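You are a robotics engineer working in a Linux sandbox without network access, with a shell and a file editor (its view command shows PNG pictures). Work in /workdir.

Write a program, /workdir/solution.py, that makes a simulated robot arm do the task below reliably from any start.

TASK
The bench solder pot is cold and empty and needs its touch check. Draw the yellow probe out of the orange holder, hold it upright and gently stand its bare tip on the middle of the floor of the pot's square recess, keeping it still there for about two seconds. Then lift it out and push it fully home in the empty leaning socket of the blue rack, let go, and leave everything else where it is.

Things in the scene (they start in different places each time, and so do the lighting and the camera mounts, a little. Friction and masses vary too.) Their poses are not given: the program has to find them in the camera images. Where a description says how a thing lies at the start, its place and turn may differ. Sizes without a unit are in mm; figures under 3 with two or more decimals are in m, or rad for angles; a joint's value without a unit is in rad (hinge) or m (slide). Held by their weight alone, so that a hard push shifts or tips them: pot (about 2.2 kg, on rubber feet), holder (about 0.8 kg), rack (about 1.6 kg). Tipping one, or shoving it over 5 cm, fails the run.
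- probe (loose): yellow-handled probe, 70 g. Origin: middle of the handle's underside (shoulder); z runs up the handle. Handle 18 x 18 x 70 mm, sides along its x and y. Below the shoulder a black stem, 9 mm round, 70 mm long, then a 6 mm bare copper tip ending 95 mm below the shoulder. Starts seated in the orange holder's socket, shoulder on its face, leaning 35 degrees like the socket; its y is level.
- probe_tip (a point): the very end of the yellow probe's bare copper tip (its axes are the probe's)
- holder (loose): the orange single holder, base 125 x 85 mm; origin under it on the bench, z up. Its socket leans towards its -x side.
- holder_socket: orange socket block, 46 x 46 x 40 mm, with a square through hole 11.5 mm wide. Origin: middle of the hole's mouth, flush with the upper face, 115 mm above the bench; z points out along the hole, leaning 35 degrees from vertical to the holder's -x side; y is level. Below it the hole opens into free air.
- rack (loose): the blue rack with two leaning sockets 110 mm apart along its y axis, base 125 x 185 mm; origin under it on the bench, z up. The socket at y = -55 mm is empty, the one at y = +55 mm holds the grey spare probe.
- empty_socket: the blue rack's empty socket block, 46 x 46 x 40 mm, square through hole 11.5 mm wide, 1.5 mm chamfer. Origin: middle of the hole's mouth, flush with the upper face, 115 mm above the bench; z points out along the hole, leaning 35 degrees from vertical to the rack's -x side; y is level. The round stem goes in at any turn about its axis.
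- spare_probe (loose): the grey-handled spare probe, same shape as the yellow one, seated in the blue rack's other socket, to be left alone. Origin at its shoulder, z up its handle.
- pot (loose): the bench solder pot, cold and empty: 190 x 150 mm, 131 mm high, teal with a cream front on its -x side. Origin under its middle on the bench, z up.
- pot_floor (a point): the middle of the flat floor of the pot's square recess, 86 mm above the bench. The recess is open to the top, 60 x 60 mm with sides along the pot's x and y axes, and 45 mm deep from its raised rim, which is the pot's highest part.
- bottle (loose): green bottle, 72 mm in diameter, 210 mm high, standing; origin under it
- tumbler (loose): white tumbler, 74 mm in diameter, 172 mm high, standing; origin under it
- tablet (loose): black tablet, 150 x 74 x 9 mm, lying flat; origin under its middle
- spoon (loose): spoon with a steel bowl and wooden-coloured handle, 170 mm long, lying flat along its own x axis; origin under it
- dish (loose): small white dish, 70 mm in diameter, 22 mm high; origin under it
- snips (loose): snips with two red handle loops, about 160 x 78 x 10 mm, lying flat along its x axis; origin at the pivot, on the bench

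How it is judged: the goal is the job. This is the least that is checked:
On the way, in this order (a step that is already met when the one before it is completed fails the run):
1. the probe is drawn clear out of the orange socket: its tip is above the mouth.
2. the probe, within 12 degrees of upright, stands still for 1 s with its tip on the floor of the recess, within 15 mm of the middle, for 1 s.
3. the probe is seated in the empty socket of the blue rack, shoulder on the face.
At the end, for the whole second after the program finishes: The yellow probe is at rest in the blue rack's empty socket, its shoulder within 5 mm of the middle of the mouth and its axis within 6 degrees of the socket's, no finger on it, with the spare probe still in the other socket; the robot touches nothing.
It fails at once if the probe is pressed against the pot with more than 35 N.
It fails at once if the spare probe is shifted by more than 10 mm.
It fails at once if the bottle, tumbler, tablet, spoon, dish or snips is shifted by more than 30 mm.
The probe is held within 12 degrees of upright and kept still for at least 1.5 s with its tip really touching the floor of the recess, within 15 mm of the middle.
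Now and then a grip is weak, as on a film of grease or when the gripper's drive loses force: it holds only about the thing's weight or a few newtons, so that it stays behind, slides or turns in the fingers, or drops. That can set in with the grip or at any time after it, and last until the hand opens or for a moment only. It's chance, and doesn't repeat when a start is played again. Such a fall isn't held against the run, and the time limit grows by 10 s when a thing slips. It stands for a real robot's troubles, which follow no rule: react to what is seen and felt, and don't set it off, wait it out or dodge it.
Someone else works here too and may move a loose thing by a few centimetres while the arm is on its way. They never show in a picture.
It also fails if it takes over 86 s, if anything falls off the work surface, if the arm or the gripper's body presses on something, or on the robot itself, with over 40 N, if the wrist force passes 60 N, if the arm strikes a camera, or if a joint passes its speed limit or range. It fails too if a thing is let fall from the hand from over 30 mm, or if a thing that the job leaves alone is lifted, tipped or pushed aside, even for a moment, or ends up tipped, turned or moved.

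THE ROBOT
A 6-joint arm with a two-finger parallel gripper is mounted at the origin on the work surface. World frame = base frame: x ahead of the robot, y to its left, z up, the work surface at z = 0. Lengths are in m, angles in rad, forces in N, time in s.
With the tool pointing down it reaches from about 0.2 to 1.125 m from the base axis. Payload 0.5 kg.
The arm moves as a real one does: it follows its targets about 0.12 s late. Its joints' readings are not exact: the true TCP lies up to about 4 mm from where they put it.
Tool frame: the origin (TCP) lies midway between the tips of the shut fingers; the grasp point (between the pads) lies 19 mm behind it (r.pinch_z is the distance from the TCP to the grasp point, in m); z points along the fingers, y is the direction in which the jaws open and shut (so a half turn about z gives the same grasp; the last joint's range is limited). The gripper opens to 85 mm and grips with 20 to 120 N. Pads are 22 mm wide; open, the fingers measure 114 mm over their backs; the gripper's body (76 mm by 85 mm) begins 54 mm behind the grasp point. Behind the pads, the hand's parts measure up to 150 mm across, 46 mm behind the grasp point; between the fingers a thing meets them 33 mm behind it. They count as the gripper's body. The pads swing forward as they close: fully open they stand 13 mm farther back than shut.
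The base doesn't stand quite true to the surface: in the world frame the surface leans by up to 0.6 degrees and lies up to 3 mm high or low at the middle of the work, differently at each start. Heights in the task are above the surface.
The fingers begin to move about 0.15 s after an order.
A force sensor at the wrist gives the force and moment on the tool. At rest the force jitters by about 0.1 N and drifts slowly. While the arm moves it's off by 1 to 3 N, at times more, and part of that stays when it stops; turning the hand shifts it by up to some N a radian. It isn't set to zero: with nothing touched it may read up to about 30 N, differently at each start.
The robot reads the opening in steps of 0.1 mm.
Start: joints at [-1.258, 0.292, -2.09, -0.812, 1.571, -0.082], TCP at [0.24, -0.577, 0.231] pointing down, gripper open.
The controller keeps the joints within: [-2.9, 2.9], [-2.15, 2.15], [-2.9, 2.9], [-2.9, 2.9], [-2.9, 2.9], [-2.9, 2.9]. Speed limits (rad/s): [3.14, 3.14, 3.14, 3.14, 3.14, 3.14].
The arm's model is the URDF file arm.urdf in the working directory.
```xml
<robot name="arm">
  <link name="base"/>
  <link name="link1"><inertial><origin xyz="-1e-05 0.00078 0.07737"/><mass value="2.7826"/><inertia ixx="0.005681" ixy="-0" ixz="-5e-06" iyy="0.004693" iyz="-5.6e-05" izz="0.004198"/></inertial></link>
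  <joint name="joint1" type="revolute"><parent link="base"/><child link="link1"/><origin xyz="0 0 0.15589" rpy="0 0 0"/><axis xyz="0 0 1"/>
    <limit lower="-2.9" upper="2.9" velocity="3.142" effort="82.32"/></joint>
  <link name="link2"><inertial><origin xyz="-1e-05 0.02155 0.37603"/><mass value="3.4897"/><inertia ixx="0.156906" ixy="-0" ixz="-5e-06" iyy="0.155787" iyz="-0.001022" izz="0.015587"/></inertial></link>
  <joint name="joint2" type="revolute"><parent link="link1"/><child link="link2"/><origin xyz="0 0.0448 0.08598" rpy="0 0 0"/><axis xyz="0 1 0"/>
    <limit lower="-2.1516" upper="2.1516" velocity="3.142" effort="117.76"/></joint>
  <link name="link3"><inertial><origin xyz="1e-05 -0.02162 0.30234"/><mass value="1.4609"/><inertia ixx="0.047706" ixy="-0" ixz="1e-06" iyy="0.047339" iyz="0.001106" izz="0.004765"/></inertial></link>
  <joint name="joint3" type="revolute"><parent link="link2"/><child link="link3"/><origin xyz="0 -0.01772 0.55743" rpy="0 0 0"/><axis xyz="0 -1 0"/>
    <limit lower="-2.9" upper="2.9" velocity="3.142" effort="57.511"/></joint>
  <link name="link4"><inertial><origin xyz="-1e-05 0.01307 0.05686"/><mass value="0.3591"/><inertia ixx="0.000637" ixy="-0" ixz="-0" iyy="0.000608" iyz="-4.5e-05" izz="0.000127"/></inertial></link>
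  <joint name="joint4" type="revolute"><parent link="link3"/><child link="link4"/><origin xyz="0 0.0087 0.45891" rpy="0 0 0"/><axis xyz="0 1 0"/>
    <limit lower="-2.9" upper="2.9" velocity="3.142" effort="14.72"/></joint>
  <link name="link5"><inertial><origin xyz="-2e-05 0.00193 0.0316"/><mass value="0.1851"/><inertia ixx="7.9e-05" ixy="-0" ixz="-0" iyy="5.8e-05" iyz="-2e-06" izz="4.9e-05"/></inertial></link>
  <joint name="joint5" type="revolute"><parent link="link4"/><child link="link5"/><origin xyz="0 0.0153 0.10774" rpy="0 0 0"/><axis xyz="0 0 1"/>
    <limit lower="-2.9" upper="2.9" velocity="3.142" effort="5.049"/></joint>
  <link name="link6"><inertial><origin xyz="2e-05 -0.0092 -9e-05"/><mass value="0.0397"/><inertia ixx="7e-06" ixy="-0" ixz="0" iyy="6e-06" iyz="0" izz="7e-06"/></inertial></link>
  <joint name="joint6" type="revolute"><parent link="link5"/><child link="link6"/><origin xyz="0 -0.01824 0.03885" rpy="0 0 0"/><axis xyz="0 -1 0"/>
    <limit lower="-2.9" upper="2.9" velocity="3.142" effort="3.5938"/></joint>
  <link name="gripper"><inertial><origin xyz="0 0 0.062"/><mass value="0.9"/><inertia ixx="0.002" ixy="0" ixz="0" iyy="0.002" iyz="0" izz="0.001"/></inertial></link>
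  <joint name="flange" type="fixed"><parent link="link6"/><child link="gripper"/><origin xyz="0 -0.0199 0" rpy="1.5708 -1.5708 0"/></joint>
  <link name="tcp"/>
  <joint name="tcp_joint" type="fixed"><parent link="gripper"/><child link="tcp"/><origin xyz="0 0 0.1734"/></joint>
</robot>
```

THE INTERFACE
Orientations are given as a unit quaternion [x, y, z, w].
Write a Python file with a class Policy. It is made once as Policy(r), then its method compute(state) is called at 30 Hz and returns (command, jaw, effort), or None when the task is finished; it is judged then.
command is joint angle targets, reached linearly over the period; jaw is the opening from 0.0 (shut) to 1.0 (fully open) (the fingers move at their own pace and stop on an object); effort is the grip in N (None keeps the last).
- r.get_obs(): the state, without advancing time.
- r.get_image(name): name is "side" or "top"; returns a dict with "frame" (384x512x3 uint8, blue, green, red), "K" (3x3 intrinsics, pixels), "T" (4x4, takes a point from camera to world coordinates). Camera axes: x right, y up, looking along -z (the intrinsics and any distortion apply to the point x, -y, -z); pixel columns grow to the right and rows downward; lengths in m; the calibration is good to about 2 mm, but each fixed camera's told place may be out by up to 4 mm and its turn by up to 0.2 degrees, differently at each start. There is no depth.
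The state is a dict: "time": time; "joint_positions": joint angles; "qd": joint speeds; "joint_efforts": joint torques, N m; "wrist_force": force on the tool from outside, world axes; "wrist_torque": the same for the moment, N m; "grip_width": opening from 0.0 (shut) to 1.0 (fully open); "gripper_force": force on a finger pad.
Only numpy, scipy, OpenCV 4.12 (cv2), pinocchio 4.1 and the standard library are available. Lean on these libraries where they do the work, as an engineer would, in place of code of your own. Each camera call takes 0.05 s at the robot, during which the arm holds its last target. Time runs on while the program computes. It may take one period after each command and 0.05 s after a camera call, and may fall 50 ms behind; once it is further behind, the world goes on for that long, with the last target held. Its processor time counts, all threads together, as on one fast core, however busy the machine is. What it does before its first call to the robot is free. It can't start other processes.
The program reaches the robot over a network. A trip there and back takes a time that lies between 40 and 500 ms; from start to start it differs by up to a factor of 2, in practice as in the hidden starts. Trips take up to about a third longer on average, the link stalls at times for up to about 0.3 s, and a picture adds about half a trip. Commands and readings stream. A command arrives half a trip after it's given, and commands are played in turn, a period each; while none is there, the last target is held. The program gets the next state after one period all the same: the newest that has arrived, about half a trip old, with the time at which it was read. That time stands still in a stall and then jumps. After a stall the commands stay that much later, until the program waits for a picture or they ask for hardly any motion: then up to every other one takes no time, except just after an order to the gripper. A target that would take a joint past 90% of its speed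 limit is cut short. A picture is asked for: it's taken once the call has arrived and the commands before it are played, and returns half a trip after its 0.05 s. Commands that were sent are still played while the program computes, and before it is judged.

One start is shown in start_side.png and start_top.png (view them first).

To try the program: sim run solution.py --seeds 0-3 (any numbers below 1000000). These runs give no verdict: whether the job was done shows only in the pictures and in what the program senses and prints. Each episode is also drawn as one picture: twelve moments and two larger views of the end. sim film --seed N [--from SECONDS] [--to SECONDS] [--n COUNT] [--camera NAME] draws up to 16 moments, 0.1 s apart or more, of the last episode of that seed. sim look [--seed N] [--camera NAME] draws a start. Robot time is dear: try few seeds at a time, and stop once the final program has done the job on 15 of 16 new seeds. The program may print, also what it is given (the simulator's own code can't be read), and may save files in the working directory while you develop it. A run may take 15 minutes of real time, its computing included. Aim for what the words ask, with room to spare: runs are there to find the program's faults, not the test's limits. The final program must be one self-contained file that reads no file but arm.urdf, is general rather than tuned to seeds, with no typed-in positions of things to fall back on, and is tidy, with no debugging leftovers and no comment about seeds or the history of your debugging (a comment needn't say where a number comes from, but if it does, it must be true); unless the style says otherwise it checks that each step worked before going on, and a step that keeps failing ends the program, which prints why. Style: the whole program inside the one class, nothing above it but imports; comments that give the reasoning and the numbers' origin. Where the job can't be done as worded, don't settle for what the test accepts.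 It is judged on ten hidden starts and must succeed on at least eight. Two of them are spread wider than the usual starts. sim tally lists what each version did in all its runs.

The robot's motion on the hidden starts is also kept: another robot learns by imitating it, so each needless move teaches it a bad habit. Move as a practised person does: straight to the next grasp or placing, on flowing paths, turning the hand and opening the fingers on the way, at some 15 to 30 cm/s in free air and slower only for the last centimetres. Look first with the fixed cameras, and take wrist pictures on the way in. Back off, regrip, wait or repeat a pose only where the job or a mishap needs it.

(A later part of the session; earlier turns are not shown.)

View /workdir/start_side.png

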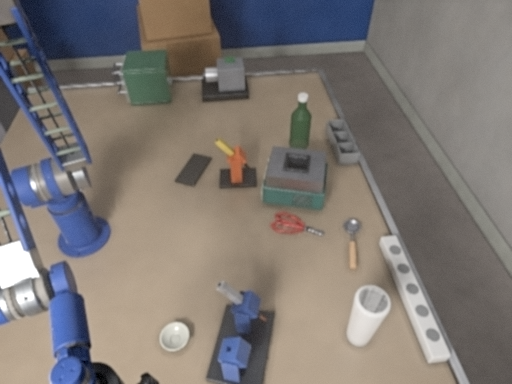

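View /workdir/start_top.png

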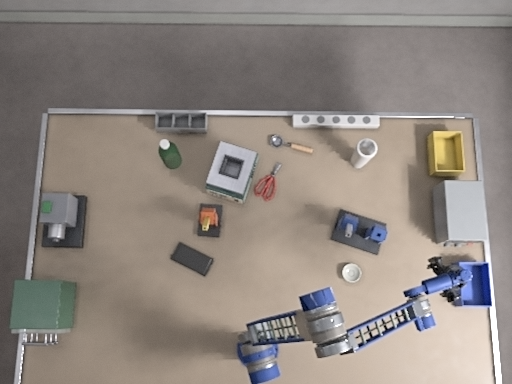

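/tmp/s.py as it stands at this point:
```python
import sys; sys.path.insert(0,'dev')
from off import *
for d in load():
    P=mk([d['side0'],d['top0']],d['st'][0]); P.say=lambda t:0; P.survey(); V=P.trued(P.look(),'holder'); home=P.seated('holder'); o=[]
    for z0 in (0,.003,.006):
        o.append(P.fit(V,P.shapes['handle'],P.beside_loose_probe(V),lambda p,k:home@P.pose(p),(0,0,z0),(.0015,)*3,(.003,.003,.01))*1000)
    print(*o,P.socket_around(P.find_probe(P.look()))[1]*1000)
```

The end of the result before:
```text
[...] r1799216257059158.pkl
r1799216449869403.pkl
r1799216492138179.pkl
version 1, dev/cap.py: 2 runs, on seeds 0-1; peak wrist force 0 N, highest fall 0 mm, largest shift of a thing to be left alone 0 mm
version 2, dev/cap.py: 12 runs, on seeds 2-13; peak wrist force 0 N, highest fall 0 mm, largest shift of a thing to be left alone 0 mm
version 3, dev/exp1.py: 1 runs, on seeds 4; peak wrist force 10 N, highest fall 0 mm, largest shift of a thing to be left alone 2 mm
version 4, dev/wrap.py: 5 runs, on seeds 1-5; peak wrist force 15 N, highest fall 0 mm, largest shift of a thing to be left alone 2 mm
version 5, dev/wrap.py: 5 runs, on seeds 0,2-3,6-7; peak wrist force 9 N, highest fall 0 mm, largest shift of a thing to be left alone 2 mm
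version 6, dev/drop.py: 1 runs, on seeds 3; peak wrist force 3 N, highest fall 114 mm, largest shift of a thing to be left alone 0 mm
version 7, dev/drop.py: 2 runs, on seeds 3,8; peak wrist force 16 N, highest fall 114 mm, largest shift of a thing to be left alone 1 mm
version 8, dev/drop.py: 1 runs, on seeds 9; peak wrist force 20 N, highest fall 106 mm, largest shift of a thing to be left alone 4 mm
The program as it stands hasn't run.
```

```bash
cd /workdir && sed -n 1245,1300p solution.py; cat dev/off.py; export OMP_NUM_THREADS=1 OPENBLAS_NUM_THREADS=1; python /tmp/s.py
```

```text

        # Colours are free, except that a thin part's is held near its known one, or it would fade
        # into the background instead of pulling the outline to where it really is.
        usual, firmness = np.full((n - 2, 3), 100, np.float32), np.full(n - 2, 0.01)
        for label, name in enumerate(scene["names"]):
            if name in self.KNOWN_COLOURS:
                usual[label], firmness[label] = view["bench"] * self.KNOWN_COLOURS[name], self.FIRM
        A = cover[use][:, 2:]
        wanted = (picture - background * cover[..., :1])[use] - A @ usual
        weight = np.ones((len(A), 1), np.float32)
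        for _ in range(2):
            solver = np.linalg.inv((A * weight).T @ A + np.diag(firmness)).astype(np.float32) @ (A * weight).T
            colours = solver @ wanted
            residual = wanted - A @ colours
            # Residuals beyond some 40 grey levels are glints or shadows, and count for less.
            weight = 1 / (1 + (residual ** 2).sum(1, keepdims=True) / self.ROB ** 2)
        colours += usual

        canvas = cv2.resize(background.astype(np.uint8), None, fx=S, fy=S, interpolation=cv2.INTER_NEAREST)
        colours = [None if label == 1 else np.clip(colours[label - 2], 0, 255).tolist() for label in labels]

        def render(outline):
            image = paint(canvas.copy(), outline, colours)
            return cv2.resize(image, (w, h), interpolation=cv2.INTER_AREA).astype(np.float32)

        # Differences are taken along the outline's principal motions, each 0.6 pixels, so that a
        # parameter that moves nothing (along the line of sight) picks up no rounding noise.
        mix, sizes, motions = np.linalg.svd([(c - corners[0]).ravel() for c in corners[1:]], full_matrices=False)
        J = np.zeros((len(A), 3, len(mix)), np.float32)
        for share, size, motion in zip(mix.T, sizes, motions):
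            peak = abs(motion).max()
            if size * peak > 0.04:
                nudge = motion.reshape(corners[0].shape) * 0.6 / peak
                change = smooth(render(corners[0] + nudge) - render(corners[0] - nudge), blur)[use]
                J += change[..., None] * (share * size * peak / 1.2)
        J = J.reshape(len(A), -1)
        J = (J - A @ (solver @ J)).reshape(3 * len(A), -1)    # less what new colours would explain
        weighted = J.T * np.repeat(weight, 3) / 35 ** 2       # 35 levels: the models' misfit at edges
        return weighted @ J, weighted @ residual.ravel()
import sys,time,glob; sys.path.insert(0,'/workdir'); sys.path.insert(0,'/workdir/dev')
from common import *
import solution
np.set_printoptions(precision=1,suppress=True,linewidth=190)
class R:
    pinch_z=.0187
    def set(s,ims,st): s.ims=dict(zip(('side','top'),ims)); s.st=st
    def get_image(s,n): return {k:s.ims[n][k] for k in('frame','K','T')}
    def get_obs(s): return s.st
def mk(ims,st):
    r=R(); r.set(ims,st); P=solution.Policy(r); P.state=st; P.q=np.array(st['joint_positions']); return P
def overlay(P,views,shapes,c,h=(56,40),S=480):
    out=[]
    for v,hh in zip(views,h):
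        uv=proj(v,c).astype(int); im=crop(v['frame'],uv,hh,S)
        for n,q in shapes:
            p=(P.project(v,q[:4])-(uv-hh)+.5)*S/2/hh-.5
            a,b=p[2]-p[0],p[3]-p[1]
            if a[0]*b[1]<a[1]*b[0]: cv2.polylines(im,[np.round(p*16).astype(np.int32)],True,(0,255,0) if n else (255,0,255),1,cv2.LINE_AA,4)
        out.append(im)
    return np.hstack(out)
if __name__=='__main__':
  D=load()
  for i,d in enumerate(D):
    res=[]
    for k in '01':
        P=mk([d['side'+k],d['top'+k]],d['st'][0]); P.say=lambda t:None; t=time.process_time(); P.survey(); t=time.process_time()-t
        res.append(np.array([np.r_[P.at[n][:2,3]*1000,np.degrees(P.yaw(P.at[n])),P.split[n]*1000] for n in('holder','rack','pot')]).ravel())
    print(i,'%.2f'%t,res[0],np.abs(res[0]-res[1]).max().round(1),[(n,(P.at[n][:2,3]*1000).round()) for n in('bottle','tumbler') if n in P.at])
[-0.1 -0.  -0.3] [ 0. -0.  0.] [ 0.2 -0.1  0.3] 0.46934670106726917
[ 1.3 -1.   4.8] [ 1.1 -0.9  4.7] [ 1.3 -1.   4.9] 5.2169401269509805
[-0.   0.1  6. ] [ 0. -0.  6.] [ 0. -0.  6.] 6.40430322644199
[ 1.8 -0.2  2.9] [ 1.5 -0.3  2.7] [ 1.8 -0.4  3.3] 3.3842320001211403
[-0.3 -1.3  4.1] [-0.1 -1.4  4.1] [-1.3 -0.6  3.8] 4.596524373891839
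[-0.1 -0.4  3.8] [ 0.1 -0.5  4.3] [-0.  -0.4  3.9] 4.301727797325045
[0.6 0.  3.9] [0.7 0.  4.2] [0.7 0.  4.2] 4.644273226948547
[ 0.1 -0.3  5.2] [ 0.1 -0.3  5.6] [ 0.  -0.4  5.5] 6.0069758859196964
[-0.4  0.6  0.1] [-0.2  0.2  0.1] [-0.3  0.5  0.2] 0.5650049994544437
[-0.1  0.5 -0.8] [-0.2  0.6 -0.8] [-0.2  0.6 -0.8] 0.4595479327794971
[-0.2  0.4  4.2] [-0.2  0.4  4.2] [-0.1  0.3  4.5] 4.651544477015227
[-2.9  2.3 -0.6] [-2.9  2.3 -0.7] [-2.8  2.2 -0.5] 0.4595479327795249
[-1.3  0.6 -0.2] [-1.2  0.6 -0.2] [ 0.7 -0.3  7.6] 8.039750021523837
[-0.5  0.7 -1.2] [-0.5  0.7 -1.3] [-0.5  0.7 -1.2] 0.4595479327794971
```

```bash
cd /workdir && export OMP_NUM_THREADS=1 OPENBLAS_NUM_THREADS=1; cat > /tmp/s.py <<'E'
import sys; sys.path.insert(0,'dev')
from off import *
ims=[]
for i,d in enumerate(load()):
    P=mk([d['side0'],d['top0']],d['st'][0]); P.say=lambda t:0; P.survey(); V=P.trued(P.look(),'holder'); home=P.seated('holder'); o=[]
    f=lambda V,sh,oth: P.fit(V,sh,oth,lambda p,k:home@P.pose(p),(0,0,.003),(.0015,)*3,(.003,.003,.01))*1000
    o.append(f(V,P.shapes['handle'],P.beside_loose_probe(V)))
    o.append(f(V,P.shapes['handle'],[P.surroundings(v,show=P.split,behind=True) for v in V]))
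    o.append(f(V[:1],P.shapes['handle'],P.beside_loose_probe(V[:1])))
    o.append(f(V[1:],P.shapes['handle'],P.beside_loose_probe(V[1:])))
    print(i,*o)
    if i in(0,2,7,12): ims.append(overlay(P,V,P.put(home,P.shapes['handle']),home[:3,3]+home[:3,2]*.03,(28,20),360))
cv2.imwrite('pics/t.png',np.vstack([np.hstack(ims[:2]),np.hstack(ims[2:])]))
E
python /tmp/s.py
```

View /workdir/pics/t.png

```text
0 [ 0. -0.  0.] [ 0. -0.  0.] [ 0.6  0.1 -1.5] [ 0.3 -0.2  0.8]
1 [ 1.1 -0.9  4.7] [ 1.1 -0.9  4.7] [0.9 0.4 4.3] [-0.2 -0.4  3.8]
2 [ 0. -0.  6.] [ 0. -0.  6.] [0.3 0.3 5.8] [-0.6 -0.   7.1]
3 [ 1.5 -0.3  2.7] [ 1.5 -0.3  2.7] [0.2 0.2 5.3] [ 0.6  0.1 -0.4]
4 [-0.1 -1.4  4.1] [-0.1 -1.4  4.1] [-0.7 -0.4  3.8] [-1.4  0.  12.5]
5 [ 0.1 -0.5  4.3] [ 0.1 -0.5  4.3] [0.1 0.1 3.3] [-1.  -0.2  8.7]
6 [0.7 0.  4.2] [0.7 0.  4.2] [0.5 0.3 5. ] [ 0.2 -0.1  2.2]
7 [ 0.1 -0.3  5.6] [ 0.1 -0.3  5.6] [-0.2  0.   5.3] [ 0.1 -0.4  3.1]
8 [-0.2  0.2  0.1] [-0.2  0.2  0.1] [ 0.  -0.2  0.7] [0.  0.6 2.3]
9 [-0.2  0.6 -0.8] [-0.2  0.6 -0.8] [0.2 0.3 4.3] [ 0.3  0.6 -0.4]
10 [-0.2  0.4  4.2] [-0.2  0.4  4.2] [-0.3  0.   5.7] [ 0.4 -0.   0.4]
11 [-2.9  2.3 -0.7] [-2.9  2.3 -0.7] [-0.  -0.   2.8] [-0.6  2.9  0.9]
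12 [-1.2  0.6 -0.2] [-1.2  0.6 -0.2] [-0.2 -0.2 -0.3] [-0.1  0.1  4. ]
13 [-0.5  0.7 -1.3] [-0.5  0.7 -1.3] [ 0.2 -0.2  0. ] [0.1 0.9 0.1]
```

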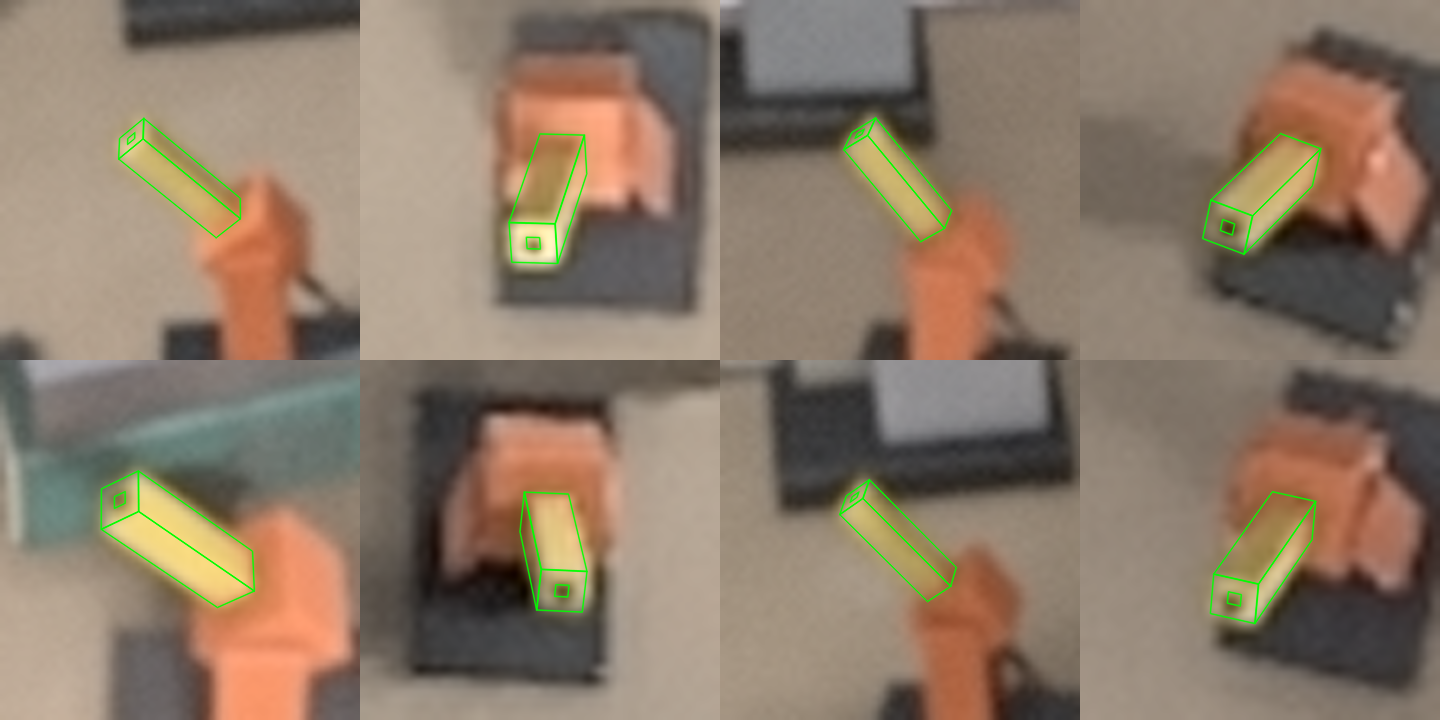

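```bash
cd /workdir && export OMP_NUM_THREADS=1 OPENBLAS_NUM_THREADS=1; cat > /tmp/s.py <<'E'
import sys; sys.path.insert(0,'dev')
from off import *
ims=[]
for i,d in enumerate(load()):
    P=mk([d['side0'],d['top0']],d['st'][0]); P.say=lambda t:0; P.survey(); V=P.trued(P.look(),'holder'); home=P.seated('holder'); o=[]
    f=lambda V,sh,oth: P.fit(V,sh,oth,lambda p,k:home@P.pose(p),(0,0,.003),(.0015,)*3,(.003,.003,.01))*1000
    H=P.shapes['handle']
    o.append(f(V,H[:6],P.beside_loose_probe(V)))
    one=[('h',q) for n,q in H[:6]]
    o.append(f(V,one,P.beside_loose_probe(V)))
    two=[(n if i<4 else H[0][0],q) for i,(n,q) in enumerate(H[:6])]
    o.append(f(V,two,P.beside_loose_probe(V)))
    outs=np.arange(-.012,.03,.001); T=np.array([home@P.along(z) for z in outs])
    r=(P.score(V,P.handle_marks,T)+P.explained(V,T)).mean(0)
    print(i,*o,outs[r.argmax()]*1000)
E
python /tmp/s.py
```

```text
0 [-0.1 -0.1 -0.6] [-0.8 -0.3  3.8] [ 0.8 -0.1  6.2] 2.000000000000012
1 [ 0.7 -0.3  5.9] [-0.2 -1.4  0.6] [ 1.7 -0.5  4.3] -0.9999999999999905
2 [-0.   0.   5.7] [ 1.7 -2.8  1.3] [ 1.9 -0.6  1.8] 2.000000000000012
3 [ 1.5 -0.1  3.3] [-0.7 -0.6  2.5] [0.5 0.3 4.9] 1.0000000000000113
4 [-1.2 -0.5  4.2] [-1.8 -1.7  0.1] [ 1.2 -1.9  2.7] 2.000000000000012
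5 [-0.6  0.1  4.4] [-0.8 -2.5  1.3] [ 0.5 -0.3  2.4] 1.0000000000000113
6 [ 0.7 -0.1  4.7] [-0.4 -0.8  1.3] [ 1.  -0.1  5.8] 3.000000000000013
7 [-0.1 -0.2  4.9] [ 2.1 -3.   0.7] [ 1.  -1.  -0.7] 3.000000000000013
8 [-0.6  0.6  0.5] [ 3.5 -1.7 -0.5] [ 3.7 -1.4 -0.2] -1.9999999999999913
9 [-0.5  0.7 -1.4] [-1.8 -1.   0.8] [-0.6  1.5  3.5] 5.000000000000015
10 [-0.2  0.3  4.6] [ 2.8 -3.8  5.2] [0.5 0.5 2.4] -0.9999999999999905
11 [-2.7  2.5  0.1] [ 0.9 -2.3  4. ] [-1.9  2.   0.1] 2.000000000000012
12 [-0.5  0.2  0.8] [-1.3 -0.9  2.2] [-1.4  0.8  3.2] 6.000000000000016
13 [-1.   1.4 -2.5] [-0.4 -1.9  4.8] [-1.5  2.6  1.6] 1.0000000000000113
```

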